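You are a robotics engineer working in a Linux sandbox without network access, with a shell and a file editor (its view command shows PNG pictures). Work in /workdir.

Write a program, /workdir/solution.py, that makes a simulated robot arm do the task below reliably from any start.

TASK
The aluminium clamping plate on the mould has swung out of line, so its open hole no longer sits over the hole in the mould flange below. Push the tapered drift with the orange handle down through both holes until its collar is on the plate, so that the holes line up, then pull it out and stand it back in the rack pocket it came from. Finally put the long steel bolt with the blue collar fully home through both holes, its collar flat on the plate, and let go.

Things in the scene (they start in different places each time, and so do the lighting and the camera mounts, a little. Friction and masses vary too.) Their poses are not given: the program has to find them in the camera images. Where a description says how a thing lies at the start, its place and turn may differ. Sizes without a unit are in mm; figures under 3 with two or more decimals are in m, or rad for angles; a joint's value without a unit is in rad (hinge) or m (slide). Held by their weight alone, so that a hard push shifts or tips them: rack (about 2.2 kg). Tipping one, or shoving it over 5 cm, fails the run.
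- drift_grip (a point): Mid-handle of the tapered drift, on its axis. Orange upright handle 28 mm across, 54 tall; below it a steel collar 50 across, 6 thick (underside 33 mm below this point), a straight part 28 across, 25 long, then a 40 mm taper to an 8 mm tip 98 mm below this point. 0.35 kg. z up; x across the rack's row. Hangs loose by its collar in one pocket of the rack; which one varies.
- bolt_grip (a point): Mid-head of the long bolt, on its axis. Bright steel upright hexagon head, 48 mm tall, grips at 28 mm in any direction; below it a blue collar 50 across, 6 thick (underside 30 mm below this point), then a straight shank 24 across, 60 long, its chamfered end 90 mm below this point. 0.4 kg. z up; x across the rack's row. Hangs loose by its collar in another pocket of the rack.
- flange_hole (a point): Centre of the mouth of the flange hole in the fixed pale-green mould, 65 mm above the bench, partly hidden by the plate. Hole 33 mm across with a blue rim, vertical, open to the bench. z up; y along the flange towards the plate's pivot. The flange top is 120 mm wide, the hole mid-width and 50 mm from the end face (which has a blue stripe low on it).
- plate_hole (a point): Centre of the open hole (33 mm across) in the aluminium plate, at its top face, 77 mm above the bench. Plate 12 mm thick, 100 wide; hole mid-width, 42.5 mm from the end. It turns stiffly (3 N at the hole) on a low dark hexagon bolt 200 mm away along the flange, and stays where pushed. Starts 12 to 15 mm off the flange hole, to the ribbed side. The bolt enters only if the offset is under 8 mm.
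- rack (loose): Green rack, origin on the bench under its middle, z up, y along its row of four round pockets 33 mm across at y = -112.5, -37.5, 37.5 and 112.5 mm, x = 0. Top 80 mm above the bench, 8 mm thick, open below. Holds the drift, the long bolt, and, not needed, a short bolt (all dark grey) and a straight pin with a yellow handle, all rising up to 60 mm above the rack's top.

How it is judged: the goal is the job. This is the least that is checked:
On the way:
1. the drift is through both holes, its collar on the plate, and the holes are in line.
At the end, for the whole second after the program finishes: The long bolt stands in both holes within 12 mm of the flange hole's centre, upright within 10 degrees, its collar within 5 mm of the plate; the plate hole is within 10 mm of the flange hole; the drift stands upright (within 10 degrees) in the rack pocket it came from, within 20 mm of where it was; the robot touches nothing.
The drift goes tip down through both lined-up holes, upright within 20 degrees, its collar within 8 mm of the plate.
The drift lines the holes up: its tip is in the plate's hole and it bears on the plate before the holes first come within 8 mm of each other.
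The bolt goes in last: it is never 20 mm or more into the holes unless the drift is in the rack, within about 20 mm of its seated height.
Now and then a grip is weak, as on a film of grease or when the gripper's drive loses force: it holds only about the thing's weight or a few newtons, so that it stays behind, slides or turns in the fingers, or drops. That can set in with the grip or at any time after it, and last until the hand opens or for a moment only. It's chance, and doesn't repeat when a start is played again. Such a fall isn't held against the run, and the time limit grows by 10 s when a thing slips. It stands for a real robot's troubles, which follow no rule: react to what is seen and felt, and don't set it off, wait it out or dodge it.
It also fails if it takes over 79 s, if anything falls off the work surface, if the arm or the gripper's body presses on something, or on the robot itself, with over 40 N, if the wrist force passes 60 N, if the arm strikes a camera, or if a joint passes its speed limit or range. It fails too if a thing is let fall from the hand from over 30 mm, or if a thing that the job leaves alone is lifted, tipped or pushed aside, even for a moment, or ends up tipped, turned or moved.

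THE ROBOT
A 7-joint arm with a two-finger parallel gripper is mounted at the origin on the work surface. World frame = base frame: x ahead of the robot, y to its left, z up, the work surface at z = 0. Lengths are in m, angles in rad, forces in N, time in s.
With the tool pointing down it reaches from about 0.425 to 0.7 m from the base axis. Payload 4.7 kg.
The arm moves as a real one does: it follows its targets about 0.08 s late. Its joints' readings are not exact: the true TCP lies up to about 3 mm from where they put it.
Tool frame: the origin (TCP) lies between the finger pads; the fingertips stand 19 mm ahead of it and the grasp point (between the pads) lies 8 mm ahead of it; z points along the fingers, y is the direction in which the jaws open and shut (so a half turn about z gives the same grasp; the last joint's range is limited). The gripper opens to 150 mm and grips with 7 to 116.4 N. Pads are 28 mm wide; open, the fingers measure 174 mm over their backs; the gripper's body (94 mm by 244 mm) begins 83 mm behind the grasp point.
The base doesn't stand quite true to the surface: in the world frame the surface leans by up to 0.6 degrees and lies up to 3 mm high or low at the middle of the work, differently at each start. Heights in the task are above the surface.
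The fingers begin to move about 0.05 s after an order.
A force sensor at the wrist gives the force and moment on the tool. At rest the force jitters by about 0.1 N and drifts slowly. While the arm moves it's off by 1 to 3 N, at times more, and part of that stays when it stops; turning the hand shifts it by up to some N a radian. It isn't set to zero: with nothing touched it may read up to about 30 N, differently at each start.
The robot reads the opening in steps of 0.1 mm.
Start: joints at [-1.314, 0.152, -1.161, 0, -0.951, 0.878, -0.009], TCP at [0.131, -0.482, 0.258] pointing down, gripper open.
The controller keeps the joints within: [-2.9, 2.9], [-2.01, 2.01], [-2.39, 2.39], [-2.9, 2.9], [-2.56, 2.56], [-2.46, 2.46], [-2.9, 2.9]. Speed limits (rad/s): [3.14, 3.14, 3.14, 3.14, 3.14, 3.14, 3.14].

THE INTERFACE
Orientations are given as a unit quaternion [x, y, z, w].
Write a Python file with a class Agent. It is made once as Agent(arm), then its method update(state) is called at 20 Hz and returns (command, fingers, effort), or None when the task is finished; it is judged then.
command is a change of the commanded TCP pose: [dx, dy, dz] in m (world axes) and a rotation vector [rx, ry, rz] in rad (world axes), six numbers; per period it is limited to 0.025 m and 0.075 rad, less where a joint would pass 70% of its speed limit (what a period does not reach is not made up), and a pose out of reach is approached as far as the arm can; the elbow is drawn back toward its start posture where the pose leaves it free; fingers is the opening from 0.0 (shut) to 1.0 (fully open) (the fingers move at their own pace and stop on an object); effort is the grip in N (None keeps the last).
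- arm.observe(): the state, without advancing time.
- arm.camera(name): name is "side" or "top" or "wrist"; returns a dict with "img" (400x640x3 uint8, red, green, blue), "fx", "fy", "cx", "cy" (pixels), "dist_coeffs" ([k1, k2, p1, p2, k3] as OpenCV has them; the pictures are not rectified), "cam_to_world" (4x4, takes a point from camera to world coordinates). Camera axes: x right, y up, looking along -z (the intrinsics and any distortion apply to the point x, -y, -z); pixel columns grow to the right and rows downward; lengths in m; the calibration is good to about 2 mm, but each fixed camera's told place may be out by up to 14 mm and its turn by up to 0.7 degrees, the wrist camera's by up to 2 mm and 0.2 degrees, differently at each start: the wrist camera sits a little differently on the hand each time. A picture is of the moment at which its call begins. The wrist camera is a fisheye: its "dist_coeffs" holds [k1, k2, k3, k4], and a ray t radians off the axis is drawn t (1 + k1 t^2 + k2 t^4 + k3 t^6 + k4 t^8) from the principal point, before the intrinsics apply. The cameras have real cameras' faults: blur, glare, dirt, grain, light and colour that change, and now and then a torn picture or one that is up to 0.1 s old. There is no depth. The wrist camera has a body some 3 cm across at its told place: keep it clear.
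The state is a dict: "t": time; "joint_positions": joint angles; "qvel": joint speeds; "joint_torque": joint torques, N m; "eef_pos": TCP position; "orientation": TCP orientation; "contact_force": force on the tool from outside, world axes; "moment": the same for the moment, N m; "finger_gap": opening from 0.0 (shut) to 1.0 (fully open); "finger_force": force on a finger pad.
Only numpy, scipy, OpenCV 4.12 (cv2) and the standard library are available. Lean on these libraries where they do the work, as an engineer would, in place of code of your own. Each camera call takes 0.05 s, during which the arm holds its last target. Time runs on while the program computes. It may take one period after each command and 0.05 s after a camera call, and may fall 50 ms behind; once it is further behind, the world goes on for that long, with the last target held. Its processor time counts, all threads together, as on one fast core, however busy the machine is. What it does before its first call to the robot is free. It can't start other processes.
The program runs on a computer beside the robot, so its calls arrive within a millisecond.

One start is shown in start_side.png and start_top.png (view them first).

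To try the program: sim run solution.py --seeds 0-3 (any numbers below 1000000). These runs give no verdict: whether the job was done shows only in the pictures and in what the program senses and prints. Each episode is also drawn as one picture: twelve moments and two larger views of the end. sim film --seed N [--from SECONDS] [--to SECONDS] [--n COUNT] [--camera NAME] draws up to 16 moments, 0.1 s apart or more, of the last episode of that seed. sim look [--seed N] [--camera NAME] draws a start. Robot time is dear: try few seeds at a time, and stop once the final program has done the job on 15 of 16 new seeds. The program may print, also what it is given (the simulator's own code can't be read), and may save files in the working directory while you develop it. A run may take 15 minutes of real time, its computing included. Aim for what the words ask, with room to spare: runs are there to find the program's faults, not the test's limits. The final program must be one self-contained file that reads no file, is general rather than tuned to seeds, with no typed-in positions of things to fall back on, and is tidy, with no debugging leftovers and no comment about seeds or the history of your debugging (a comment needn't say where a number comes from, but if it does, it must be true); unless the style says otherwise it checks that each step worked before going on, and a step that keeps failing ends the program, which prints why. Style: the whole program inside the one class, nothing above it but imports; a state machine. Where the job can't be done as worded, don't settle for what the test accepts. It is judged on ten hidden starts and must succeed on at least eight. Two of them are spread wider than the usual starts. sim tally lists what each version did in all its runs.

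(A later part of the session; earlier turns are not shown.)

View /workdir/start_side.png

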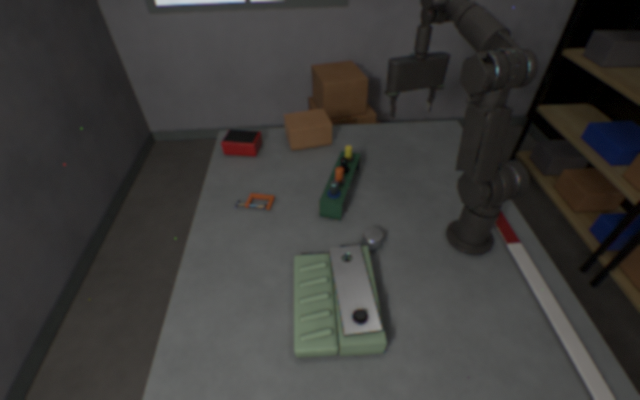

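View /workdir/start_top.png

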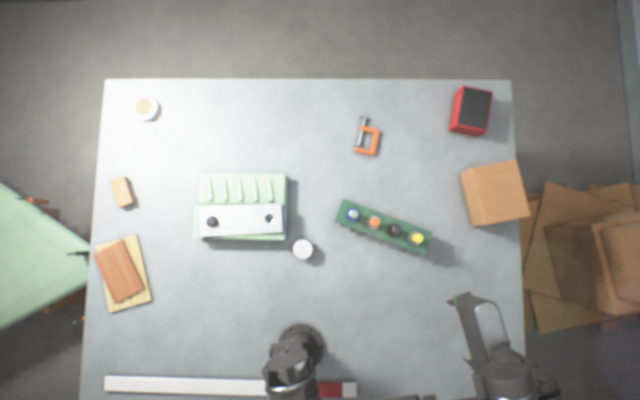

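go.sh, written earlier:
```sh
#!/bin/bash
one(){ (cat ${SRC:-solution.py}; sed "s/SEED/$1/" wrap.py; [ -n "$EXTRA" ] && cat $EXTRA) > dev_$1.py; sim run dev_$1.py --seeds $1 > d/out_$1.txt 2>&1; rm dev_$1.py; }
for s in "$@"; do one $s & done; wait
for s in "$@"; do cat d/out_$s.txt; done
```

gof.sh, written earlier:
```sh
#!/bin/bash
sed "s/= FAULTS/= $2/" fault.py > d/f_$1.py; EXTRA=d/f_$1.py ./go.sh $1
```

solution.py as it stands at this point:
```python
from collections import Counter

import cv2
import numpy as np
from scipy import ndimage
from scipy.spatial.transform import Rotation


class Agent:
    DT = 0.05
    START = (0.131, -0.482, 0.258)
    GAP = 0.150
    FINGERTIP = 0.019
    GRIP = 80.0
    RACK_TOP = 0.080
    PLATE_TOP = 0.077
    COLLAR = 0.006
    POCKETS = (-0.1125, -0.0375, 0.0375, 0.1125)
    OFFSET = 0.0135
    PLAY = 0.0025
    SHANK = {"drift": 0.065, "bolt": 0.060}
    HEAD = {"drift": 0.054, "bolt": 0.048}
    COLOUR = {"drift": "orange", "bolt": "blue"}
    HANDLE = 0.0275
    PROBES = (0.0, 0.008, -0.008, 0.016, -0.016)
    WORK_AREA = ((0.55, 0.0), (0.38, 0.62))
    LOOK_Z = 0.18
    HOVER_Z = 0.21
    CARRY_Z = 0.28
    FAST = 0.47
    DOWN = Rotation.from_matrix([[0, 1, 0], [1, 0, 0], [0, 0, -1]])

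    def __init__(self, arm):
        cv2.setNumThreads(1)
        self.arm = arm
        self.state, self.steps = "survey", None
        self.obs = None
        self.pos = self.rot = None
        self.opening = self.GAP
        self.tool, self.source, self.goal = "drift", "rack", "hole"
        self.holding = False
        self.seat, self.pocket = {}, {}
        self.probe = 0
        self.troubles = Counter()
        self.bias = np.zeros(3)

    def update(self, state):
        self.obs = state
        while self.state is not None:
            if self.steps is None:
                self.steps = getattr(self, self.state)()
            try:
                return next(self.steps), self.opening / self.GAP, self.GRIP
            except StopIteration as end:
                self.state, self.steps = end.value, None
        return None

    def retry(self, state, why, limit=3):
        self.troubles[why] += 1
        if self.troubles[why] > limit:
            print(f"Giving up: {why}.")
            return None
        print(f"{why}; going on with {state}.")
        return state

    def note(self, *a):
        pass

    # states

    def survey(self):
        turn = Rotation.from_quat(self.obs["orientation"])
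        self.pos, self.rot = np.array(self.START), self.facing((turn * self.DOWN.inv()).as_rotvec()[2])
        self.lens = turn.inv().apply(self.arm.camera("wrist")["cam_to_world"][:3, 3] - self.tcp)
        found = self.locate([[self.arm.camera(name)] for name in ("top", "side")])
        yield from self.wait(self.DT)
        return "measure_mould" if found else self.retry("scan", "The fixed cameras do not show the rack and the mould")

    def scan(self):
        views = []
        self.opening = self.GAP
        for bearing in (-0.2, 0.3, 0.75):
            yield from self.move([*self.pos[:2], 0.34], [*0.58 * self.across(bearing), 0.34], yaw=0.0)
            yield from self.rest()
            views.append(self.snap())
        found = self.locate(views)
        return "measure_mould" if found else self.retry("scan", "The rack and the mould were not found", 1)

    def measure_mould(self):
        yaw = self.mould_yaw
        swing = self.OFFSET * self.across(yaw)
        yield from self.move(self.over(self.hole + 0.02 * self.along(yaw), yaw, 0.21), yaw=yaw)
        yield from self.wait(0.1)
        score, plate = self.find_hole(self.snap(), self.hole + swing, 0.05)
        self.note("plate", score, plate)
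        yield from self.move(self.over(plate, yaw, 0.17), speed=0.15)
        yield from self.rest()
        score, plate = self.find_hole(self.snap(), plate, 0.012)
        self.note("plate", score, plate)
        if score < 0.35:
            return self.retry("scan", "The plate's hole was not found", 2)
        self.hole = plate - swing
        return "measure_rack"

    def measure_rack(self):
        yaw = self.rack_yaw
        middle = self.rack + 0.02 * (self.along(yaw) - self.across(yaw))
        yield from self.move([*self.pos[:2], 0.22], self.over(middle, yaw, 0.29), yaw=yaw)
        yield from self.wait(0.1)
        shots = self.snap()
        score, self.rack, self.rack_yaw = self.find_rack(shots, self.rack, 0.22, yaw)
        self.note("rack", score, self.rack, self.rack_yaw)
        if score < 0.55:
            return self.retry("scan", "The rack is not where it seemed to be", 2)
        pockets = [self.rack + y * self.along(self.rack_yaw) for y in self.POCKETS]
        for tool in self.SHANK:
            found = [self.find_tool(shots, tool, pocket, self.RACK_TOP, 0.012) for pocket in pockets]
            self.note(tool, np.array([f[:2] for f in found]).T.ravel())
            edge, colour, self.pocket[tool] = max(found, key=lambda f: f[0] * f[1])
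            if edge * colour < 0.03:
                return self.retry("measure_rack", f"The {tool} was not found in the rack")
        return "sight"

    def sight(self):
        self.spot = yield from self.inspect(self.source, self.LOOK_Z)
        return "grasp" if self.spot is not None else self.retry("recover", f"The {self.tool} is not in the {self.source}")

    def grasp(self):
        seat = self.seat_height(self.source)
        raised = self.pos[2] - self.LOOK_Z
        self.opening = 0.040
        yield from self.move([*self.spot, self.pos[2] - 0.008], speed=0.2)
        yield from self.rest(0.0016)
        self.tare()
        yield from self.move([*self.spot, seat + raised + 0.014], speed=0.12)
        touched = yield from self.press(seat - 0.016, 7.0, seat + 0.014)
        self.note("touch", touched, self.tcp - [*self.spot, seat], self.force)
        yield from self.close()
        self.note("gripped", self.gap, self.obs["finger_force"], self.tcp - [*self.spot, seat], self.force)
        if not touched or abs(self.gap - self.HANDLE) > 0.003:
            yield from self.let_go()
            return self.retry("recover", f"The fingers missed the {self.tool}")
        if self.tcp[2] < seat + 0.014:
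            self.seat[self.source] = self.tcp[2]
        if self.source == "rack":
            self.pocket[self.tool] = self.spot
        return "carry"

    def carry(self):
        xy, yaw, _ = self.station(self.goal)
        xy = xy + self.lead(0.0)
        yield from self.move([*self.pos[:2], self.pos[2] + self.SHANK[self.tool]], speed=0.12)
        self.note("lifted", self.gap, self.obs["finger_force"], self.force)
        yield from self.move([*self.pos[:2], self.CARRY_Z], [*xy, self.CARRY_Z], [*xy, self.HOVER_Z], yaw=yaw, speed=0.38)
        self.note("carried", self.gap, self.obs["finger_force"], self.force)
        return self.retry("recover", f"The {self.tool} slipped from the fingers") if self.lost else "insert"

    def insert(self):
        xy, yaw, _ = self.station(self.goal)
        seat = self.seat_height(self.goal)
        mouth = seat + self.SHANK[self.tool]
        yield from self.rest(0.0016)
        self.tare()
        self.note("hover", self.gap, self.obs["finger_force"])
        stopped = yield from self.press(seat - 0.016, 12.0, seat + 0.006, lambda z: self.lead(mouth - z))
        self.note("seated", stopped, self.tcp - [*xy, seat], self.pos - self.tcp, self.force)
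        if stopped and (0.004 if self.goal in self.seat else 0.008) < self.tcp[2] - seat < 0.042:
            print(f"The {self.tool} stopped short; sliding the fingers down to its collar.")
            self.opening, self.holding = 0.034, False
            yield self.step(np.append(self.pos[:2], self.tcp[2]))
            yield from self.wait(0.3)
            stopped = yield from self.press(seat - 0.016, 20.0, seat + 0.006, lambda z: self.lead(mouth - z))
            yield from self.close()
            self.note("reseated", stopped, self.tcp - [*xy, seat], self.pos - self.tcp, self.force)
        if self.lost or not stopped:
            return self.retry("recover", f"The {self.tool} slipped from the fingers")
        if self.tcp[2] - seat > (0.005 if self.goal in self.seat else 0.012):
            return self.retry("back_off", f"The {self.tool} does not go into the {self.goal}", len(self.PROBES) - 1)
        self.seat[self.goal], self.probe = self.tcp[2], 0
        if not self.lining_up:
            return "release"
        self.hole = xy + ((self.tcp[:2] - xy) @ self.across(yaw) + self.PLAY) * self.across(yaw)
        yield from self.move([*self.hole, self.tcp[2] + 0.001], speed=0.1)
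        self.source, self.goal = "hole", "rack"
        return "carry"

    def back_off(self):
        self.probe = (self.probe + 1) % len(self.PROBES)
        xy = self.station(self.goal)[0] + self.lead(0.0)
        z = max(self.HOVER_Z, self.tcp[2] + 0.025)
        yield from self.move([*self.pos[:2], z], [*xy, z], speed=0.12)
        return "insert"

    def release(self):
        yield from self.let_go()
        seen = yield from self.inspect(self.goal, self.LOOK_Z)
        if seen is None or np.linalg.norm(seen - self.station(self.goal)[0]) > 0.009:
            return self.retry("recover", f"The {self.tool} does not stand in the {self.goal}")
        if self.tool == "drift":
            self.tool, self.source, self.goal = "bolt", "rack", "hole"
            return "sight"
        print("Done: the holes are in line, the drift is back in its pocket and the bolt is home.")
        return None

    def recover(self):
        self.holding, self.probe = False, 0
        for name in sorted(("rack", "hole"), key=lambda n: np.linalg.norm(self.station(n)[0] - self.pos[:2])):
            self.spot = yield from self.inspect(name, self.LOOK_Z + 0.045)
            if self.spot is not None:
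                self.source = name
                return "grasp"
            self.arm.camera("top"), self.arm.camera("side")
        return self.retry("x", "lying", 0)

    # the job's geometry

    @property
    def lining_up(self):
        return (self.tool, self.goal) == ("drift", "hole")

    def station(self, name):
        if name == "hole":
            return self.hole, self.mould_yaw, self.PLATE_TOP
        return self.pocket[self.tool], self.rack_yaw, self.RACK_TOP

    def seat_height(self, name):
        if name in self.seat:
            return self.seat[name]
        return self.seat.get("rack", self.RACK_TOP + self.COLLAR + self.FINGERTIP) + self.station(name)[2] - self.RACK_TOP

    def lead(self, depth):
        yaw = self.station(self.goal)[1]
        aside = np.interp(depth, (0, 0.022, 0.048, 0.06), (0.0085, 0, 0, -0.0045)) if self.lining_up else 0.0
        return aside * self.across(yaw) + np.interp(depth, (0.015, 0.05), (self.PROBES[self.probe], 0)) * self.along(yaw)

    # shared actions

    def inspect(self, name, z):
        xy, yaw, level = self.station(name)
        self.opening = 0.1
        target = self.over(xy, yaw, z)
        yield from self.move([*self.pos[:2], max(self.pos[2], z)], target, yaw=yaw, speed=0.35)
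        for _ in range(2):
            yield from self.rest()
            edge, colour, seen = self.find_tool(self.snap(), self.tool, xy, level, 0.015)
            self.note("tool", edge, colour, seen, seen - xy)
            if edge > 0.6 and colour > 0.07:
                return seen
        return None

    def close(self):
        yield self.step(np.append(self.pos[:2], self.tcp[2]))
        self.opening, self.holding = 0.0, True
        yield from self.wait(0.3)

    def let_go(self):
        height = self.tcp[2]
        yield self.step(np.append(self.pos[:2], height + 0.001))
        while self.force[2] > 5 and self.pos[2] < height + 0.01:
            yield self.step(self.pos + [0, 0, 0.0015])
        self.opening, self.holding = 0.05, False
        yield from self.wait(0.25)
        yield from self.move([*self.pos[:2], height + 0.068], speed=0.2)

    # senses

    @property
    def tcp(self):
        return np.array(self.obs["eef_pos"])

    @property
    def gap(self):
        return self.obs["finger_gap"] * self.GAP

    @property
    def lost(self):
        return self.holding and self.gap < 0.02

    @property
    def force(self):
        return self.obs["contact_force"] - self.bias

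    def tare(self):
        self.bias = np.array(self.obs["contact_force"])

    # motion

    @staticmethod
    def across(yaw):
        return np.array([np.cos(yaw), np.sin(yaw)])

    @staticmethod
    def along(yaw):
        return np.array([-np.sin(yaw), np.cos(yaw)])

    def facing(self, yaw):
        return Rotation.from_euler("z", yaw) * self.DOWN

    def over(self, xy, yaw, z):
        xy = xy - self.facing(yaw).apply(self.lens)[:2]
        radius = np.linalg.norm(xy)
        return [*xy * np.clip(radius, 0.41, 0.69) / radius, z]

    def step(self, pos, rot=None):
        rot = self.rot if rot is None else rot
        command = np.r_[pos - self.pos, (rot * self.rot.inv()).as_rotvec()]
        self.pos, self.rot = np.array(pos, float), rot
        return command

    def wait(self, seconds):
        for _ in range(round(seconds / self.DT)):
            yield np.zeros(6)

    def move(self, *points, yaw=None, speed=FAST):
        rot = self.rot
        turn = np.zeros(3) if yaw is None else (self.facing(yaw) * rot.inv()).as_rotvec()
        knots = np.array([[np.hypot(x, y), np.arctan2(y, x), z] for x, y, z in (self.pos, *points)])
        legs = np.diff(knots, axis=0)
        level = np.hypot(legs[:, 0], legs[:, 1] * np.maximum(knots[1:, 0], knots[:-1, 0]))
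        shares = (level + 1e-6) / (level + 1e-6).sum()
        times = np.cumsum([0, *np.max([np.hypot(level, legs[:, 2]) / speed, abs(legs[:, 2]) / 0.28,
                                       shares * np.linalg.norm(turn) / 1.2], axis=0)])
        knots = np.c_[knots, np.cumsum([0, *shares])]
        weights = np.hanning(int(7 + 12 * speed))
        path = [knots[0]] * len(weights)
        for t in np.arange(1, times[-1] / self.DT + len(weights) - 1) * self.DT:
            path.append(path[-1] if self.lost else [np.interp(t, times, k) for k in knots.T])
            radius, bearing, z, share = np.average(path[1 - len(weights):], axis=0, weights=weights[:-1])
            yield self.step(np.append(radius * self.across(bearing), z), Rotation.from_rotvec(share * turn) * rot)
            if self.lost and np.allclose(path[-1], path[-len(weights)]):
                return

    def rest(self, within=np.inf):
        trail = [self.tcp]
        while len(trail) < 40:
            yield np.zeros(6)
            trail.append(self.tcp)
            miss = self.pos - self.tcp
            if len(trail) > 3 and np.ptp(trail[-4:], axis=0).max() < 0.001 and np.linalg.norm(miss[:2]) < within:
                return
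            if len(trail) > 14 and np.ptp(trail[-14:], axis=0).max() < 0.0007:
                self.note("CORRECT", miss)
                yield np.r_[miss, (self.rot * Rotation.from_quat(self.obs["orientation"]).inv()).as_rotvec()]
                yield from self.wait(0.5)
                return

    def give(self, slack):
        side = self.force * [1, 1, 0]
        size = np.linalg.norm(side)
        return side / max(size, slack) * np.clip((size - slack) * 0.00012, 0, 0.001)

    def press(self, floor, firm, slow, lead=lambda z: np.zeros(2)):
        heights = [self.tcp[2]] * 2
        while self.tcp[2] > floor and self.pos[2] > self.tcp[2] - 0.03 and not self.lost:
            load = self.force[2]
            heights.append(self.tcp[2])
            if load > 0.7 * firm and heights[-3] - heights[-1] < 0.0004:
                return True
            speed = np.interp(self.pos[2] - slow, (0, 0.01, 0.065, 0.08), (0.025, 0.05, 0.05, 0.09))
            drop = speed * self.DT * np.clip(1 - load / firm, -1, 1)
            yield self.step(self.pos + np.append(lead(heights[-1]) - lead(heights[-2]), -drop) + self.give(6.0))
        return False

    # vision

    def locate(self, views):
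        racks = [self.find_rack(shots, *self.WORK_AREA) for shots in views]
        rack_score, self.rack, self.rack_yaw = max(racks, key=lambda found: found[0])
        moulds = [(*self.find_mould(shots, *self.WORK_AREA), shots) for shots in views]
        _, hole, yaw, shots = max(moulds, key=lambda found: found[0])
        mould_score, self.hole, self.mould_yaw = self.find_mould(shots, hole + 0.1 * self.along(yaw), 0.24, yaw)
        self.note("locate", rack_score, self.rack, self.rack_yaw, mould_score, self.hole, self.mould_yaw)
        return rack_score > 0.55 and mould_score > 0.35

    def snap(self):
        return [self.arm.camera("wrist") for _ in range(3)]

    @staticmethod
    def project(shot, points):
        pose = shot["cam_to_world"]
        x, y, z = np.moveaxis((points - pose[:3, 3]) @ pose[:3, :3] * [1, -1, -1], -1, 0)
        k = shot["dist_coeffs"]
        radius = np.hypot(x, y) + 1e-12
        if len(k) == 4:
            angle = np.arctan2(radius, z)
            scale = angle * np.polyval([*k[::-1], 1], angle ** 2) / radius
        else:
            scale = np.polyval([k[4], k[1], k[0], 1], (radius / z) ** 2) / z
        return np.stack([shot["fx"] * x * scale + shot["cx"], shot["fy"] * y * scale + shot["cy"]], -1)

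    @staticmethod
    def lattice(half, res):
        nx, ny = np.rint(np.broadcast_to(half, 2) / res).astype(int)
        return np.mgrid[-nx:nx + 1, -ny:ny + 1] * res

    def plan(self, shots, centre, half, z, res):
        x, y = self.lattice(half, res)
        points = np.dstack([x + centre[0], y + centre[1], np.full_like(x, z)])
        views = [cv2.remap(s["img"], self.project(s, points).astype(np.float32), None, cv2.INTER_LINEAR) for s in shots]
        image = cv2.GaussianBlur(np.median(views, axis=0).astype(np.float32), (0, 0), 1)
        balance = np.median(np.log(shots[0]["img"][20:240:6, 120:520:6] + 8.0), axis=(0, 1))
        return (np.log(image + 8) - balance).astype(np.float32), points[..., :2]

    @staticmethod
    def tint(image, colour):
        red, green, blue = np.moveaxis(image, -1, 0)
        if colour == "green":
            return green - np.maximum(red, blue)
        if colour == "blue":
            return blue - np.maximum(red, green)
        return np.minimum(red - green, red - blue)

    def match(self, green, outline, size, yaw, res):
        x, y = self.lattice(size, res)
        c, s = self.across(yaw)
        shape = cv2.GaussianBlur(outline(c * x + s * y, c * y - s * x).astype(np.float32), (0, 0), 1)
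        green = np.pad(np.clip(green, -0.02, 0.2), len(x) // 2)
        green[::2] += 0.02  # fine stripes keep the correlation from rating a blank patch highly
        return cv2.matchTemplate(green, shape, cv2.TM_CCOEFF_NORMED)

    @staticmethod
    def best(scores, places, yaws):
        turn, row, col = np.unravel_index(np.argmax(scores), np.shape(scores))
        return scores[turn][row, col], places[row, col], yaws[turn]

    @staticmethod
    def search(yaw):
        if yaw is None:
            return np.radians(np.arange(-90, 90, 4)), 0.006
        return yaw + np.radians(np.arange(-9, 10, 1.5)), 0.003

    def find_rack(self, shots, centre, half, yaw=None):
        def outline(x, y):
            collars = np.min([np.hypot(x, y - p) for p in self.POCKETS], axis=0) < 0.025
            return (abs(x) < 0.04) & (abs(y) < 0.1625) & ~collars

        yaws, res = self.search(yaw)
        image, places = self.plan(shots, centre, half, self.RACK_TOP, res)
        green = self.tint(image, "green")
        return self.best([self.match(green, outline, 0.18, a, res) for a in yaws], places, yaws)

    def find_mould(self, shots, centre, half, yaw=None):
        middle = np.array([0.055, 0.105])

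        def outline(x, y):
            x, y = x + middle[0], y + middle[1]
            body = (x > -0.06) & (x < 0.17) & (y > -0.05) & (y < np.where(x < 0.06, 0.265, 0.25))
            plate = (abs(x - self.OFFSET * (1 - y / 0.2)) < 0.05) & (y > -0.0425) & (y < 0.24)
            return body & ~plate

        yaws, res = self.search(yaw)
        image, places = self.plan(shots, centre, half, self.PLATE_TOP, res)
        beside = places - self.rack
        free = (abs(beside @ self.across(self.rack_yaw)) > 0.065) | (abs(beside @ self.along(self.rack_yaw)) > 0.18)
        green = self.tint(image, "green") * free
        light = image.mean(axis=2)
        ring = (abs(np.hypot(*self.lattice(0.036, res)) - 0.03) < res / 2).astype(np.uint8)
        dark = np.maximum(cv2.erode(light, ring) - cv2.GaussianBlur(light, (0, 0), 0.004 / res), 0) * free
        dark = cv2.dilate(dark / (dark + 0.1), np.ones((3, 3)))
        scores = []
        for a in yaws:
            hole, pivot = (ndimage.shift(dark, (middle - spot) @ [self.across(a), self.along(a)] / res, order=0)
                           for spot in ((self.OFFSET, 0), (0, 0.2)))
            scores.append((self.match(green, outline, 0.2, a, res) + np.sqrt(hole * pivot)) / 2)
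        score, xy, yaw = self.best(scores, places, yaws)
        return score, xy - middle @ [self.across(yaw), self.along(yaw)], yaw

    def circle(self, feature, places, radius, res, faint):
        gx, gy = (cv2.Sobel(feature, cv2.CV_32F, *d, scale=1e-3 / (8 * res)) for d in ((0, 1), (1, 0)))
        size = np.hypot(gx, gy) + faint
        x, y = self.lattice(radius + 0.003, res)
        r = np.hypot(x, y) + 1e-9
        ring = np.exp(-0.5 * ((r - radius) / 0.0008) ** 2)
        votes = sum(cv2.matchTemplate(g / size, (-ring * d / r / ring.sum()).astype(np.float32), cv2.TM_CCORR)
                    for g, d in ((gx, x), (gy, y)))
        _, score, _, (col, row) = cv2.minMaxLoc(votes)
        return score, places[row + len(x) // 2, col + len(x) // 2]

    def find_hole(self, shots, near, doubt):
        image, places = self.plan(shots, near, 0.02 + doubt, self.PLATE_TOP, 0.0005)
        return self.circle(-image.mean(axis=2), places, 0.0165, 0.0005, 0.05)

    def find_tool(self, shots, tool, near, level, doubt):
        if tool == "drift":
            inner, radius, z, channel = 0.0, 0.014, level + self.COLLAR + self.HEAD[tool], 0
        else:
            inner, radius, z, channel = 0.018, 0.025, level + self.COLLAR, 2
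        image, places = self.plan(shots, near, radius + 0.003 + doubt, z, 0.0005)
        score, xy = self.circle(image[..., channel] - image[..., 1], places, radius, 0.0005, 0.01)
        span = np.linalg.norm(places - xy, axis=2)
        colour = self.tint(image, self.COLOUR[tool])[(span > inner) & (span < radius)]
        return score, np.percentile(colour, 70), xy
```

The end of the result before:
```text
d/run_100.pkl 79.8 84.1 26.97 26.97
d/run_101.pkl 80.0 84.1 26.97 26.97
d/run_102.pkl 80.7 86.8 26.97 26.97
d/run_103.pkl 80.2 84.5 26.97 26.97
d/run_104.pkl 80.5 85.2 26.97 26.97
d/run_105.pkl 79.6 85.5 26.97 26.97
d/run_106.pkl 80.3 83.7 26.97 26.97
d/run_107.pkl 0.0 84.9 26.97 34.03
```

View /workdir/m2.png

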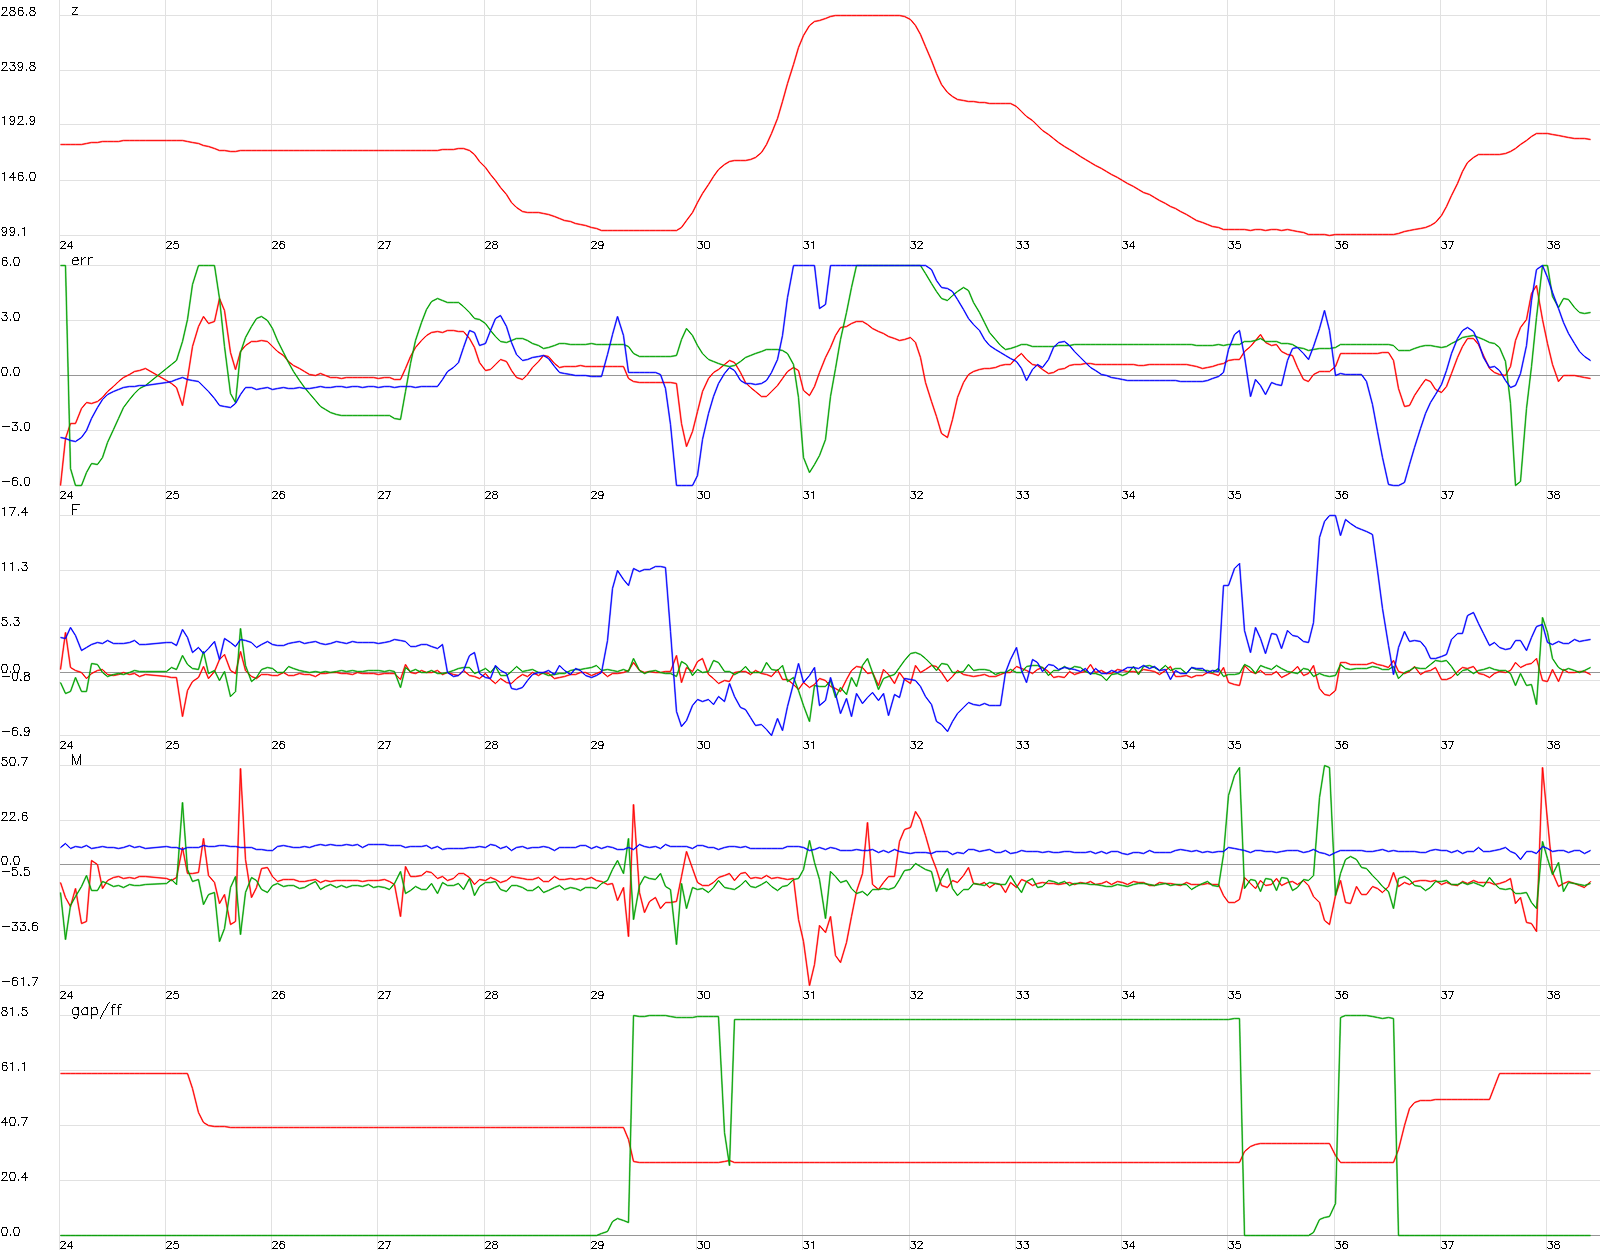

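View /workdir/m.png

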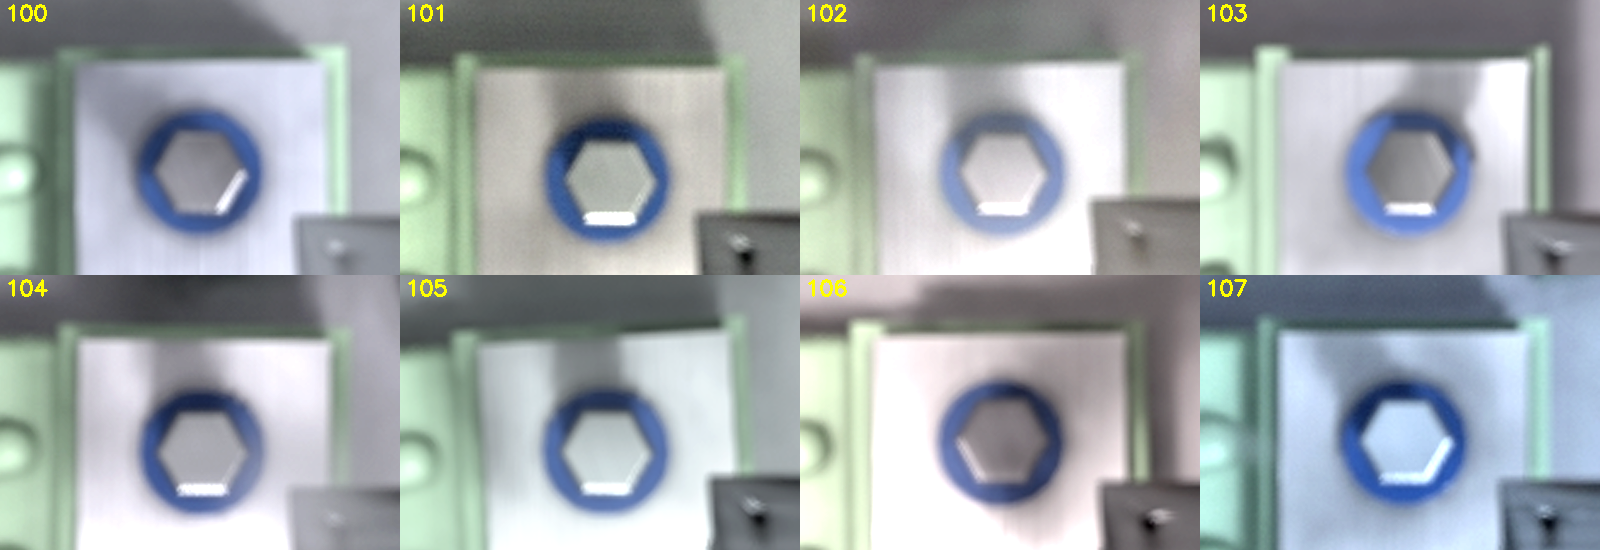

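```bash
cd /workdir; cp solution.py v3.py; cat > solution.py <<'E'
from collections import Counter

import cv2
import numpy as np
from scipy import ndimage
from scipy.spatial.transform import Rotation


class Agent:
    """Lines up the clamping plate with the drift, puts the drift back and fits the long bolt.

    A state machine. Each state is a generator method that yields one arm command per period
    and returns the name of the next state, or None to end the program:

        survey -> measure_mould -> measure_rack
               -> sight -> grasp -> carry -> insert -> carry -> insert -> release   (drift)
               -> sight -> grasp -> carry -> insert -> release                      (bolt)

    A failed check leads to scan, put_back, back_off or recover. A tool is always on its way from
    one station to another ("rack" or "hole"). It is held with the fingertips on its collar, so
    the hand's height tells the collar's. Lengths are in m, forces in N.
    """

    # The robot.
    DT = 0.05
    START = (0.131, -0.482, 0.258)
    DOWN = Rotation.from_matrix([[0, 1, 0], [1, 0, 0], [0, 0, -1]])
    FULL_GAP = 0.150
    FINGERTIP = 0.019
    EASY_REACH = (0.41, 0.68)
    WORK_AREA = ((0.55, 0.0), (0.38, 0.62))  # middle and half size of the area searched

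    # The things.
    RACK_TOP = 0.080
    POCKETS = (-0.1125, -0.0375, 0.0375, 0.1125)
    PLATE_TOP = 0.077
    HOLE_RADIUS = 0.0165
    PIVOT = 0.200
    SWING = 0.0135  # the plate hole starts about this far from the flange hole
    PLAY = 0.0025  # between the drift's straight part and the wall of a hole
    COLLAR = 0.006
    COLLAR_RADIUS = 0.025
    HANDLE = 0.028
    DRIFT_HANDLE_HEIGHT = 0.054
    SHANK = {"drift": 0.065, "bolt": 0.060}

    # The way of working.
    GRIP = 80.0
    LOOK_Z = 0.19
    HOVER_Z = 0.21
    CARRY_Z = 0.28  # a tool that has slid down in the fingers still clears the racked ones
    PROBES = (0.0, 0.008, -0.008, 0.016, -0.016)  # aims to try with a tool turned in the fingers

    def __init__(self, arm):
        cv2.setNumThreads(1)
        self.arm = arm
        self.state, self.steps = "survey", None
        self.troubles = Counter()
        self.obs = None
        self.bias = np.zeros(3)
        self.pos = self.rot = None  # commanded TCP pose
        self.opening = self.FULL_GAP
        self.holding = False
        self.lens = None  # place of the wrist camera in the tool frame
        self.rack = self.rack_yaw = None
        self.hole = self.mould_yaw = None  # the flange hole
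        self.pocket = {}  # tool -> its place in the rack
        self.seat = {}  # station -> TCP height with the fingertips on a seated collar
        self.tool, self.source, self.goal = "drift", "rack", "hole"
        self.spot = None  # where the tool was last seen standing
        self.probe = 0

    def update(self, state):
        self.obs = state
        while self.state is not None:
            if self.steps is None:
                self.steps = getattr(self, self.state)()
            try:
                return next(self.steps), self.opening / self.FULL_GAP, self.GRIP
            except StopIteration as end:
                self.state, self.steps = end.value, None
        return None

    def retry(self, state, why, limit=3):
        """Name the state that deals with a trouble, or end if the trouble keeps coming back."""
        self.troubles[why] += 1
        if self.troubles[why] > limit:
            print(f"Giving up: {why}.")
            return None
        print(f"Trouble: {why}; going on with {state}.")
        return state

    # ---------------------------------------------------------------- states

    def survey(self):
        """Find the rack and the mould roughly, in the fixed cameras."""
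        turn = Rotation.from_quat(self.obs["orientation"])
        self.pos = np.array(self.START)
        self.rot = self.facing((turn * self.DOWN.inv()).as_rotvec()[2])
        self.lens = turn.inv().apply(self.arm.camera("wrist")["cam_to_world"][:3, 3] - self.tcp)
        found = self.locate([self.snap("top"), self.snap("side")])
        yield from self.wait(self.DT)
        if not found:
            return self.retry("scan", "the fixed cameras do not show the rack and the mould")
        return "measure_mould"

    def scan(self):
        """Find the rack and the mould roughly, by sweeping the wrist camera over the bench."""
        views = []
        self.opening = self.FULL_GAP
        for bearing in (-0.2, 0.3, 0.75):
            yield from self.move([*self.pos[:2], 0.34], [*0.58 * self.across(bearing), 0.34], yaw=0.0)
            yield from self.rest()
            views.append(self.snap())
        if not self.locate(views):
            return self.retry("scan", "the wrist camera does not show the rack and the mould", 1)
        return "measure_mould"

    def measure_mould(self):
        """Measure the plate's hole from straight above and work out the flange hole from it."""
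        yaw = self.mould_yaw
        swing = self.SWING * self.across(yaw)
        yield from self.move(self.over(self.hole + 0.02 * self.along(yaw), yaw, self.HOVER_Z), yaw=yaw)
        yield from self.wait(0.1)
        _, plate = self.find_hole(self.snap(), self.hole + swing, 0.05)
        yield from self.move(self.over(plate, yaw, 0.17), speed=0.15)
        yield from self.rest()
        score, plate = self.find_hole(self.snap(), plate, 0.012)
        if score < 0.35:
            return self.retry("scan", "the plate's hole was not found", 2)
        self.hole = plate - swing
        return "measure_rack"

    def measure_rack(self):
        """Measure the rack and find out which pockets hold the drift and the long bolt."""
        yaw = self.rack_yaw
        middle = self.rack + 0.02 * (self.along(yaw) - self.across(yaw))
        yield from self.move([*self.pos[:2], 0.22], self.over(middle, yaw, 0.29), yaw=yaw)
        yield from self.wait(0.1)
        shots = self.snap()
        score, self.rack, self.rack_yaw = self.find_rack(shots, self.rack, 0.22, yaw)
        if score < 0.55:
            return self.retry("scan", "the rack is not where it seemed to be", 2)
        pockets = [self.rack + y * self.along(self.rack_yaw) for y in self.POCKETS]
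        for tool in self.SHANK:
            found = [self.find_tool(shots, tool, pocket, self.RACK_TOP) for pocket in pockets]
            edge, colour, self.pocket[tool] = max(found, key=lambda f: f[0] * f[1])
            if edge * colour < 0.03:
                return self.retry("measure_rack", f"the {tool} was not found in the rack")
        return "sight"

    def sight(self):
        """Measure the tool from straight above."""
        self.spot = yield from self.inspect(self.source, self.LOOK_Z)
        if self.spot is None:
            return self.retry("recover", f"the {self.tool} was not seen in the {self.source}")
        return "grasp"

    def grasp(self):
        """Lower the fingers round the handle until they touch the collar, and close them."""
        seat = self.seat_height(self.source)
        caution = self.pos[2] - self.LOOK_Z  # after a look from higher up, start feeling sooner
        self.opening = self.HANDLE + 0.012
        yield from self.move([*self.spot, self.pos[2] - 0.01], speed=0.2)
        yield from self.settle()
        yield from self.move([*self.spot, seat + caution + 0.014], speed=0.12)
        touched = yield from self.press(seat, 7.0)
        yield from self.close()
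        if not touched or abs(self.gap - self.HANDLE) > 0.004:
            yield from self.let_go()
            return self.retry("recover", f"the fingers missed the {self.tool}")
        if self.tcp[2] < seat + 0.014:
            self.seat[self.source] = self.tcp[2]
        if self.source == "rack":
            self.pocket[self.tool] = self.spot
        return "carry"

    def carry(self):
        """Draw the tool out of its station and bring it over the goal."""
        yield from self.move([*self.pos[:2], self.pos[2] + self.SHANK[self.tool] - 0.01], speed=0.12)
        if not self.lost and self.obs["finger_force"] < self.GRIP / 2:
            return self.retry("put_back", f"the grip on the {self.tool} is weak")
        xy, yaw, _ = self.station(self.goal)
        here, there = self.pos[:2], xy + self.lead(0.0)
        yield from self.move([*here, self.HOVER_Z], [*self.reachable(here), self.CARRY_Z],
                             [*self.reachable(there), self.CARRY_Z], [*there, self.HOVER_Z],
                             yaw=yaw, speed=0.38)
        if self.lost:
            return self.retry("recover", f"the {self.tool} slipped from the fingers")
        return "insert"

    def insert(self):
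        """Push the tool down into the goal until its collar is felt to sit."""
        xy, yaw, _ = self.station(self.goal)
        seat = self.seat_height(self.goal)
        doubt = 0.004 if self.goal in self.seat else 0.008
        yield from self.settle()
        stopped = yield from self.press(seat, 12.0, guided=True)
        if stopped and doubt < self.tcp[2] - seat < 0.042:
            # Well into the hole but early: the tool may have slid down in the fingers.
            print(f"The {self.tool} stopped short; sliding the fingers down to its collar.")
            self.opening, self.holding = self.HANDLE + 0.006, False
            yield self.step([*self.pos[:2], self.tcp[2]])
            yield from self.wait(0.3)
            stopped = yield from self.press(seat, 20.0, guided=True)
            yield from self.close()
        if self.lost or not stopped:
            return self.retry("recover", f"the {self.tool} was lost on its way into the {self.goal}")
        if self.tcp[2] - seat > 1.5 * doubt:
            return self.retry("back_off", f"the {self.tool} does not go into the {self.goal}", len(self.PROBES) - 1)
        self.seat[self.goal], self.probe = self.tcp[2], 0
        if not self.lining_up:
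            return "release"
        # The drift now leans on the far wall of both holes: their middle is one play back.
        self.hole = xy + ((self.tcp[:2] - xy) @ self.across(yaw) + self.PLAY) * self.across(yaw)
        print(f"The drift is through both holes, its collar on the plate, at {self.obs['t']:.1f} s.")
        yield from self.move([*self.hole, self.tcp[2] + 0.001], speed=0.1)
        self.source, self.goal = "hole", "rack"
        return "carry"

    def release(self):
        """Let go of the tool and see that it stands in the goal."""
        yield from self.let_go()
        seen = yield from self.inspect(self.goal, self.LOOK_Z)
        miss = np.inf if seen is None else np.linalg.norm(seen - self.station(self.goal)[0])
        if miss > 0.009:
            return self.retry("recover", f"the {self.tool} does not stand in the {self.goal}")
        print(f"The {self.tool} stands in the {self.goal}, {1000 * miss:.1f} mm from where it was aimed.")
        if self.tool == "bolt":
            print("Done.")
            return None
        self.tool, self.source, self.goal = "bolt", "rack", "hole"
        return "sight"

    def put_back(self):
        """Lower a weakly held tool into the station it is leaving, to grasp it afresh."""
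        yield from self.rest()
        self.tare()
        yield from self.press(self.seat_height(self.source), 12.0)
        yield from self.let_go()
        return "recover"

    def back_off(self):
        """Lift a tool that did not go in and shift the aim."""
        self.probe = (self.probe + 1) % len(self.PROBES)
        xy = self.station(self.goal)[0] + self.lead(0.0)
        z = max(self.HOVER_Z, self.tcp[2] + 0.025)
        yield from self.move([*self.pos[:2], z], [*xy, z], speed=0.12)
        return "insert"

    def recover(self):
        """Look for a lost tool in both stations, from high enough to clear one that stands proud."""
        self.holding, self.probe = False, 0
        for name in sorted(("rack", "hole"), key=lambda n: np.linalg.norm(self.station(n)[0] - self.pos[:2])):
            self.spot = yield from self.inspect(name, self.LOOK_Z + 0.04)
            if self.spot is not None:
                self.source = name
                return "grasp"
        return self.retry("recover", f"the {self.tool} stands neither in its pocket nor in the hole "
                                     "(one that has fallen over cannot be picked up)", 1)

    # ---------------------------------------------------------------- geometry of the job

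    @staticmethod
    def across(yaw):
        return np.array([np.cos(yaw), np.sin(yaw)])

    @staticmethod
    def along(yaw):
        return np.array([-np.sin(yaw), np.cos(yaw)])

    @property
    def lining_up(self):
        return (self.tool, self.goal) == ("drift", "hole")

    def station(self, name):
        """Place, turn and top height of a station."""
        if name == "hole":
            return self.hole, self.mould_yaw, self.PLATE_TOP
        return self.pocket[self.tool], self.rack_yaw, self.RACK_TOP

    def seat_height(self, name):
        """TCP height with the fingertips on a seated collar: as felt before, or else as expected."""
        in_rack = self.seat.get("rack", self.RACK_TOP + self.COLLAR + self.FINGERTIP)
        return self.seat.get(name, in_rack + self.station(name)[2] - self.RACK_TOP)

    def lead(self, depth):
        """The hand's offset from the goal's axis when the tool's tip is this deep in it.

        The drift enters where the two holes overlap and moves to the flange hole's axis, so that
        its taper turns the plate. Once its straight part is in the flange it leans on the far
        wall, which takes up the play between the holes.
        """
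        yaw = self.station(self.goal)[1]
        aside = np.interp(depth, (0, 0.022, 0.048, 0.06), (0.0085, 0, 0, -0.0045)) if self.lining_up else 0.0
        probe = np.interp(depth, (0.015, 0.05), (self.PROBES[self.probe], 0))
        return aside * self.across(yaw) + probe * self.along(yaw)

    def facing(self, yaw):
        """Tool pointing down, its jaws opening across a thing turned by yaw."""
        return Rotation.from_euler("z", yaw) * self.DOWN

    def reachable(self, xy):
        radius = np.linalg.norm(xy)
        return xy * np.clip(radius, *self.EASY_REACH) / radius

    def over(self, xy, yaw, z):
        """TCP position that puts the wrist camera above a place."""
        return [*self.reachable(xy - self.facing(yaw).apply(self.lens)[:2]), z]

    # ---------------------------------------------------------------- senses

    @property
    def tcp(self):
        return np.array(self.obs["eef_pos"])

    @property
    def gap(self):
        return self.obs["finger_gap"] * self.FULL_GAP

    @property
    def lost(self):
        return self.holding and self.gap < 0.02

    @property
    def force(self):
        return self.obs["contact_force"] - self.bias

    def tare(self):
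        self.bias = np.array(self.obs["contact_force"])

    # ---------------------------------------------------------------- motions

    def step(self, pos, rot=None):
        """The command that takes the commanded pose to the given one."""
        rot = self.rot if rot is None else rot
        command = np.r_[pos - self.pos, (rot * self.rot.inv()).as_rotvec()]
        self.pos, self.rot = np.array(pos, float), rot
        return command

    def wait(self, seconds):
        for _ in range(round(seconds / self.DT)):
            yield np.zeros(6)

    def move(self, *points, yaw=None, speed=0.47):
        """Move smoothly through the points, in arcs round the base; stop if the tool is lost."""
        rot = self.rot
        turn = np.zeros(3) if yaw is None else (self.facing(yaw) * rot.inv()).as_rotvec()
        knots = np.array([[np.hypot(x, y), np.arctan2(y, x), z] for x, y, z in (self.pos, *points)])
        outward, around, up = np.diff(knots, axis=0).T
        level = np.hypot(outward, around * np.maximum(knots[1:, 0], knots[:-1, 0])) + 1e-6
        shares = level / level.sum()
        spans = np.max([np.hypot(level, up) / speed, abs(up) / 0.28, shares * np.linalg.norm(turn) / 1.2], axis=0)
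        times = np.cumsum([0, *spans])
        knots = np.c_[knots, np.cumsum([0, *shares])]
        weights = np.hanning(int(7 + 12 * speed))[1:-1]
        path = [knots[0]] * len(weights)
        for t in np.arange(1, times[-1] / self.DT + len(weights)) * self.DT:
            path = [*path[1:], path[-1] if self.lost else [np.interp(t, times, k) for k in knots.T]]
            radius, bearing, z, share = np.average(path, axis=0, weights=weights)
            yield self.step([*radius * self.across(bearing), z], Rotation.from_rotvec(share * turn) * rot)
            if self.lost and np.allclose(path[0], path[-1]):
                return

    def rest(self, within=np.inf):
        """Wait, for 2 s at most, until the arm stands still this near its commanded place."""
        trail = [self.tcp]
        while len(trail) < 40:
            yield np.zeros(6)
            trail.append(self.tcp)
            still = len(trail) > 3 and np.ptp(trail[-4:], axis=0).max() < 0.001
            if still and np.linalg.norm((self.pos - self.tcp)[:2]) < within + 0.00005 * len(trail):
                return

    def settle(self):
        """Come to rest on target, making up any motion the arm left out, and zero the force."""
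        yield from self.rest(0.0013)
        if np.linalg.norm(self.pos - self.tcp) > 0.005:
            twist = self.rot * Rotation.from_quat(self.obs["orientation"]).inv()
            yield np.r_[self.pos - self.tcp, twist.as_rotvec()]
            yield from self.rest(0.0013)
        self.tare()

    def press(self, seat, firm, guided=False):
        """Go down, giving way to side forces; True once stopped by a load of about `firm`."""
        mouth = seat + self.SHANK[self.tool]
        heights = [self.tcp[2]] * 2
        while self.tcp[2] > seat - 0.016 and self.tcp[2] - self.pos[2] < 0.03 and not self.lost:
            side, load = self.force[:2], self.force[2]
            heights.append(self.tcp[2])
            if load > 0.7 * firm and heights[-3] - heights[-1] < 0.0004:
                return True
            speed = np.interp(self.pos[2] - seat, (0.008, 0.018, 0.07, 0.085), (0.025, 0.05, 0.05, 0.09))
            drop = speed * self.DT * np.clip(1 - load / firm, -1, 1)
            push = np.linalg.norm(side) + 1e-9
            shift = side / push * np.interp(push, (6.0, 14.0), (0.0, 0.001))
            if guided:
                shift += self.lead(mouth - heights[-1]) - self.lead(mouth - heights[-2])
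            yield self.step(self.pos + [*shift, -drop])
        return False

    def close(self):
        yield self.step([*self.pos[:2], self.tcp[2]])
        self.opening, self.holding = 0.0, True
        yield from self.wait(0.3)

    def let_go(self):
        """Take the load off the collar so the fingers do not drag it, open them and rise clear."""
        height = self.tcp[2]
        yield self.step([*self.pos[:2], height + 0.001])
        while self.force[2] > 5 and self.pos[2] < height + 0.01:
            yield self.step(self.pos + [0, 0, 0.0015])
        self.opening, self.holding = 0.05, False
        yield from self.wait(0.25)
        yield from self.move([*self.pos[:2], height + 0.07], speed=0.2)

    def inspect(self, name, z):
        """Where the tool stands in a station, or None if two viewpoints fail to show it."""
        xy, yaw, level = self.station(name)
        self.opening = 0.1
        for aside in (0.0, 0.025):
            view = self.over(xy + aside * self.along(yaw), yaw, z)
            yield from self.move([*self.pos[:2], max(self.pos[2], z)], view, yaw=yaw, speed=0.35)
            yield from self.rest()
            edge, colour, seen = self.find_tool(self.snap(), self.tool, xy, level)
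            if edge > 0.5 and colour > 0.06:
                return seen
        return None

    # ---------------------------------------------------------------- pictures

    def snap(self, camera="wrist"):
        """Three pictures, so that their median is free of a torn or stale one."""
        return [self.arm.camera(camera) for _ in range(3)]

    @staticmethod
    def project(shot, points):
        """Pixels of world points; the lenses are taken to have radial distortion only."""
        pose, k = shot["cam_to_world"], shot["dist_coeffs"]
        x, y, z = np.moveaxis((points - pose[:3, 3]) @ pose[:3, :3] * [1, -1, -1], -1, 0)
        radius = np.hypot(x, y) + 1e-12
        if len(k) == 4:
            angle = np.arctan2(radius, z)
            scale = angle * np.polyval([*k[::-1], 1], angle ** 2) / radius
        else:
            scale = np.polyval([k[4], k[1], k[0], 1], (radius / z) ** 2) / z
        return np.dstack([shot["fx"] * x * scale + shot["cx"], shot["fy"] * y * scale + shot["cy"]]).astype(np.float32)

    @staticmethod
    def lattice(half, res):
        nx, ny = np.rint(np.broadcast_to(half, 2) / res).astype(int)
        return np.mgrid[-nx:nx + 1, -ny:ny + 1] * res

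    def plan(self, shots, middle, half, z, res):
        """A plan view of the plane at height z, in white-balanced log colour, and its cells' places."""
        x, y = self.lattice(half, res)
        points = np.dstack([x + middle[0], y + middle[1], np.full_like(x, z)])
        views = [cv2.remap(shot["img"], self.project(shot, points), None, cv2.INTER_LINEAR) for shot in shots]
        image = cv2.GaussianBlur(np.median(views, axis=0).astype(np.float32), (0, 0), 1)
        grey = np.median(np.log(shots[0]["img"][20:240:6, 120:520:6] + 8.0), axis=(0, 1))
        return (np.log(image + 8) - grey).astype(np.float32), points[..., :2]

    @staticmethod
    def excess(image, channel):
        """How far one colour channel exceeds the other two."""
        return image[..., channel] - np.delete(image, channel, axis=2).max(axis=2)

    @staticmethod
    def sweep(yaw):
        """Turns to try and cell size: coarse for an unknown turn, fine round a known one."""
        if yaw is None:
            return np.radians(np.arange(-90, 90, 4)), 0.006
        return yaw + np.radians(np.arange(-9, 10, 1.5)), 0.003

    def match(self, green, outline, size, yaw, res):
        """Correlation, at every cell, of the greenness with an outline turned by yaw."""
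        x, y = self.lattice(size, res)
        c, s = self.across(yaw)
        shape = cv2.GaussianBlur(outline(c * x + s * y, c * y - s * x).astype(np.float32), (0, 0), 1)
        green = np.pad(np.clip(green, -0.02, 0.2), len(x) // 2)
        green[::2] += 0.02  # fine stripes keep the correlation from rating a blank patch highly
        return cv2.matchTemplate(green, shape, cv2.TM_CCOEFF_NORMED)

    @staticmethod
    def best(scores, places, yaws):
        turn, row, col = np.unravel_index(np.argmax(scores), np.shape(scores))
        return scores[turn][row, col], places[row, col], yaws[turn]

    def locate(self, views):
        """Take the rack and the mould each from the view that shows it best; True if both were seen."""
        racks = [self.find_rack(shots, *self.WORK_AREA) for shots in views]
        rack_score, self.rack, self.rack_yaw = max(racks, key=lambda found: found[0])
        moulds = [(*self.find_mould(shots, *self.WORK_AREA), shots) for shots in views]
        _, hole, yaw, shots = max(moulds, key=lambda found: found[0])
        mould_score, self.hole, self.mould_yaw = self.find_mould(shots, hole + 0.1 * self.along(yaw), 0.24, yaw)
        return rack_score > 0.55 and mould_score > 0.35

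    def find_rack(self, shots, middle, half, yaw=None):
        """Score, place and turn of the rack: a green bar with four collars on it."""
        def outline(x, y):
            collars = np.min([np.hypot(x, y - p) for p in self.POCKETS], axis=0) < self.COLLAR_RADIUS
            return (abs(x) < 0.04) & (abs(y) < 0.1625) & ~collars

        yaws, res = self.sweep(yaw)
        image, places = self.plan(shots, middle, half, self.RACK_TOP, res)
        green = self.excess(image, 1)
        return self.best([self.match(green, outline, 0.18, a, res) for a in yaws], places, yaws)

    def find_mould(self, shots, middle, half, yaw=None):
        """Score, flange hole and turn of the mould: green round the plate and its two dark spots.

        The spots, the hole and the pivot bolt, still show when glare has bleached the green.
        """
        centre = np.array([0.055, 0.105])  # of the mould, from the flange hole

        def outline(x, y):
            x, y = x + centre[0], y + centre[1]
            body = (x > -0.06) & (x < 0.17) & (y > -0.05) & (y < np.where(x < 0.06, 0.265, 0.25))
            plate = (abs(x - self.SWING * (1 - y / self.PIVOT)) < 0.05) & (y > -0.0425) & (y < 0.24)
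            return body & ~plate

        yaws, res = self.sweep(yaw)
        image, places = self.plan(shots, middle, half, self.PLATE_TOP, res)
        beside = places - self.rack
        off_rack = (abs(beside @ self.across(self.rack_yaw)) > 0.065) | (abs(beside @ self.along(self.rack_yaw)) > 0.18)
        green = self.excess(image, 1) * off_rack
        light = image.mean(axis=2)
        ring = (abs(np.hypot(*self.lattice(0.036, res)) - 0.03) < res / 2).astype(np.uint8)
        dark = np.maximum(cv2.erode(light, ring) - cv2.GaussianBlur(light, (0, 0), 0.004 / res), 0) * off_rack
        dark = cv2.dilate(dark / (dark + 0.1), np.ones((3, 3)))
        scores = []
        for a in yaws:
            hole, pivot = (ndimage.shift(dark, (centre - spot) @ [self.across(a), self.along(a)] / res, order=0)
                           for spot in ((self.SWING, 0), (0, self.PIVOT)))
            scores.append((self.match(green, outline, 0.2, a, res) + np.sqrt(hole * pivot)) / 2)
        score, xy, yaw = self.best(scores, places, yaws)
        return score, xy - centre @ [self.across(yaw), self.along(yaw)], yaw

    def find_disc(self, feature, places, radius, faint):
        """Score (up to 1) and place of the circle across which the feature rises inwards all round.

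        Slopes well above `faint` (per mm) count alike, so one bright side does not pull the circle.
        """
        res = places[1, 0, 0] - places[0, 0, 0]
        gx, gy = (cv2.Sobel(feature, cv2.CV_32F, *d, scale=float(1e-3 / (8 * res))) for d in ((0, 1), (1, 0)))
        slope = np.hypot(gx, gy) + faint
        x, y = self.lattice(radius + 0.003, res)
        r = np.hypot(x, y) + 1e-9
        ring = np.exp(-0.5 * ((r - radius) / 0.0008) ** 2)
        votes = sum(cv2.matchTemplate(g / slope, (-ring * d / r / ring.sum()).astype(np.float32), cv2.TM_CCORR)
                    for g, d in ((gx, x), (gy, y)))
        _, score, _, (col, row) = cv2.minMaxLoc(votes)
        return score, places[row + len(x) // 2, col + len(x) // 2]

    def find_hole(self, shots, near, doubt):
        """Score and place of the plate's hole, a dark disc."""
        image, places = self.plan(shots, near, self.HOLE_RADIUS + 0.003 + doubt, self.PLATE_TOP, 0.0005)
        return self.find_disc(-image.mean(axis=2), places, self.HOLE_RADIUS, 0.05)

    def find_tool(self, shots, tool, near, level):
        """Edge score, colour strength and place of the drift's orange top or the bolt's blue collar."""
        if tool == "drift":
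            channel, inner, radius, z = 0, 0.0, self.HANDLE / 2, level + self.COLLAR + self.DRIFT_HANDLE_HEIGHT
        else:
            channel, inner, radius, z = 2, 0.018, self.COLLAR_RADIUS, level + self.COLLAR
        image, places = self.plan(shots, near, radius + 0.018, z, 0.0005)
        edge, xy = self.find_disc(image[..., channel] - image[..., 1], places, radius, 0.01)
        span = np.linalg.norm(places - xy, axis=2)
        colour = np.percentile(self.excess(image, channel)[(span > inner) & (span < radius)], 70)
        return edge, colour, xy
E
cat > blind.py <<'E'

_B2 = Agent
class Agent(_B2):
    def snap(s, camera="wrist"):
        shots = super().snap(camera)
        if camera != "wrist": shots = [dict(c, img=c['img']*0+250) for c in shots]
        return shots
    def locate(s, v):
        r = super().locate(v); s.note('locate', r, s.rack, s.rack_yaw, s.hole, s.mould_yaw); return r
E
cat > weak.py <<'E'

_B3 = Agent
class Agent(_B3):
    def update(s, st):
        weak = (s.tool, s.goal) == ('drift', 'rack') and not s.troubles
        out = super().update(st)
        if out is not None and weak: return out[0], out[1], 7.0
        return out
E
cat > turn.py <<'E'

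_B4 = Agent
class Agent(_B4):
    def station(s, name):
        xy, yaw, z = super().station(name)
        if s.tool == 'bolt' and name == 'hole' and s.state in ('carry', 'insert', 'back_off'): xy = xy + 0.010 * s.along(yaw)
        return xy, yaw, z
E
EXTRA=blind.py ./go.sh 16 > o1 & EXTRA=weak.py ./go.sh 17 > o2 & EXTRA=turn.py ./go.sh 19 > o3 &
./gof.sh 14 "[('drift','hole','carry',2.0,2,28.5),('bolt','hole','insert',1.6,8,32)]" > o4 & wait; cat o1 o2 o3 o4 | cut -c1-150
```

```text
seed 16: ran (45.55 s, 0.5 s of it while the program computed)
  peaks (forces smoothed over 0.04 s; joint_speed as a share of its limit): {'wrist_N': 14.59, 'joint_speed': 0.33}
  printed:
     0.00 locate False [ 0.61  -0.618] -0.9425 [0.5733 0.3326] -1.1694
    Trouble: the fixed cameras do not show the rack and the mould; going on with scan.
     5.95 locate True [ 0.55  -0.288] -0.1745 [0.6012 0.1909] -0.0349
    The drift is through both holes, its collar on the plate, at 21.1 s.
    The drift stands in the rack, 0.5 mm from where it was aimed.
    The bolt stands in the hole, 0.7 mm from where it was aimed.
    Done.
seed 16 drawn, picture: /workdir/pics/film_33_16.png
1 run
seed 17: ran (48.35 s, 0.2 s of it while the program computed)
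  peaks (forces smoothed over 0.04 s; joint_speed as a share of its limit): {'wrist_N': 14.08, 'joint_speed': 0.29}
  printed:
    The drift is through both holes, its collar on the plate, at 16.4 s.
    Trouble: the grip on the drift is weak; going on with put_back.
    The drift stands in the rack, 0.7 mm from where it was aimed.
    The bolt stands in the hole, 2.1 mm from where it was aimed.
    Done.
seed 17 drawn, picture: /workdir/pics/film_32_17.png
1 run
seed 19: ran (52.8 s, 0.25 s of it while the program computed)
  peaks (forces smoothed over 0.04 s; joint_speed as a share of its limit): {'wrist_N': 16.82, 'joint_speed': 0.38}
  printed:
    The drift is through both holes, its collar on the plate, at 18.4 s.
    The drift stands in the rack, 1.1 mm from where it was aimed.
    Trouble: the bolt slipped from the fingers; going on with recover.
    Trouble: the bolt does not go into the hole; going on with back_off.
    Trouble: the bolt does not go into the hole; going on with back_off.
    The bolt stands in the hole, 2.5 mm from where it was aimed.
    Done.
seed 19 drawn, picture: /workdir/pics/film_35_19.png
1 run
seed 14: ran (43.12 s, 0.27 s of it while the program computed)
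  peaks (forces smoothed over 0.04 s; joint_speed as a share of its limit): {'wrist_N': 18.56, 'joint_speed': 0.26}
  printed:
    12.77 FAULT ('drift', 'hole', 'carry', 2.0, 2, 28.5) [ 0.6374 -0.0692  0.285 ]
    The drift stopped short; sliding the fingers down to its collar.
    The drift is through both holes, its collar on the plate, at 18.6 s.
    The drift stands in the rack, 1.1 mm from where it was aimed.
    36.52 FAULT ('bolt', 'hole', 'insert', 1.6, 8, 32) [0.641  0.0757 0.1549]
    The bolt stopped short; sliding the fingers down to its collar.
    The bolt stands in the hole, 2.7 mm from where it was aimed.
    Done.
seed 14 drawn, picture: /workdir/pics/film_34_14.png
1 run
```

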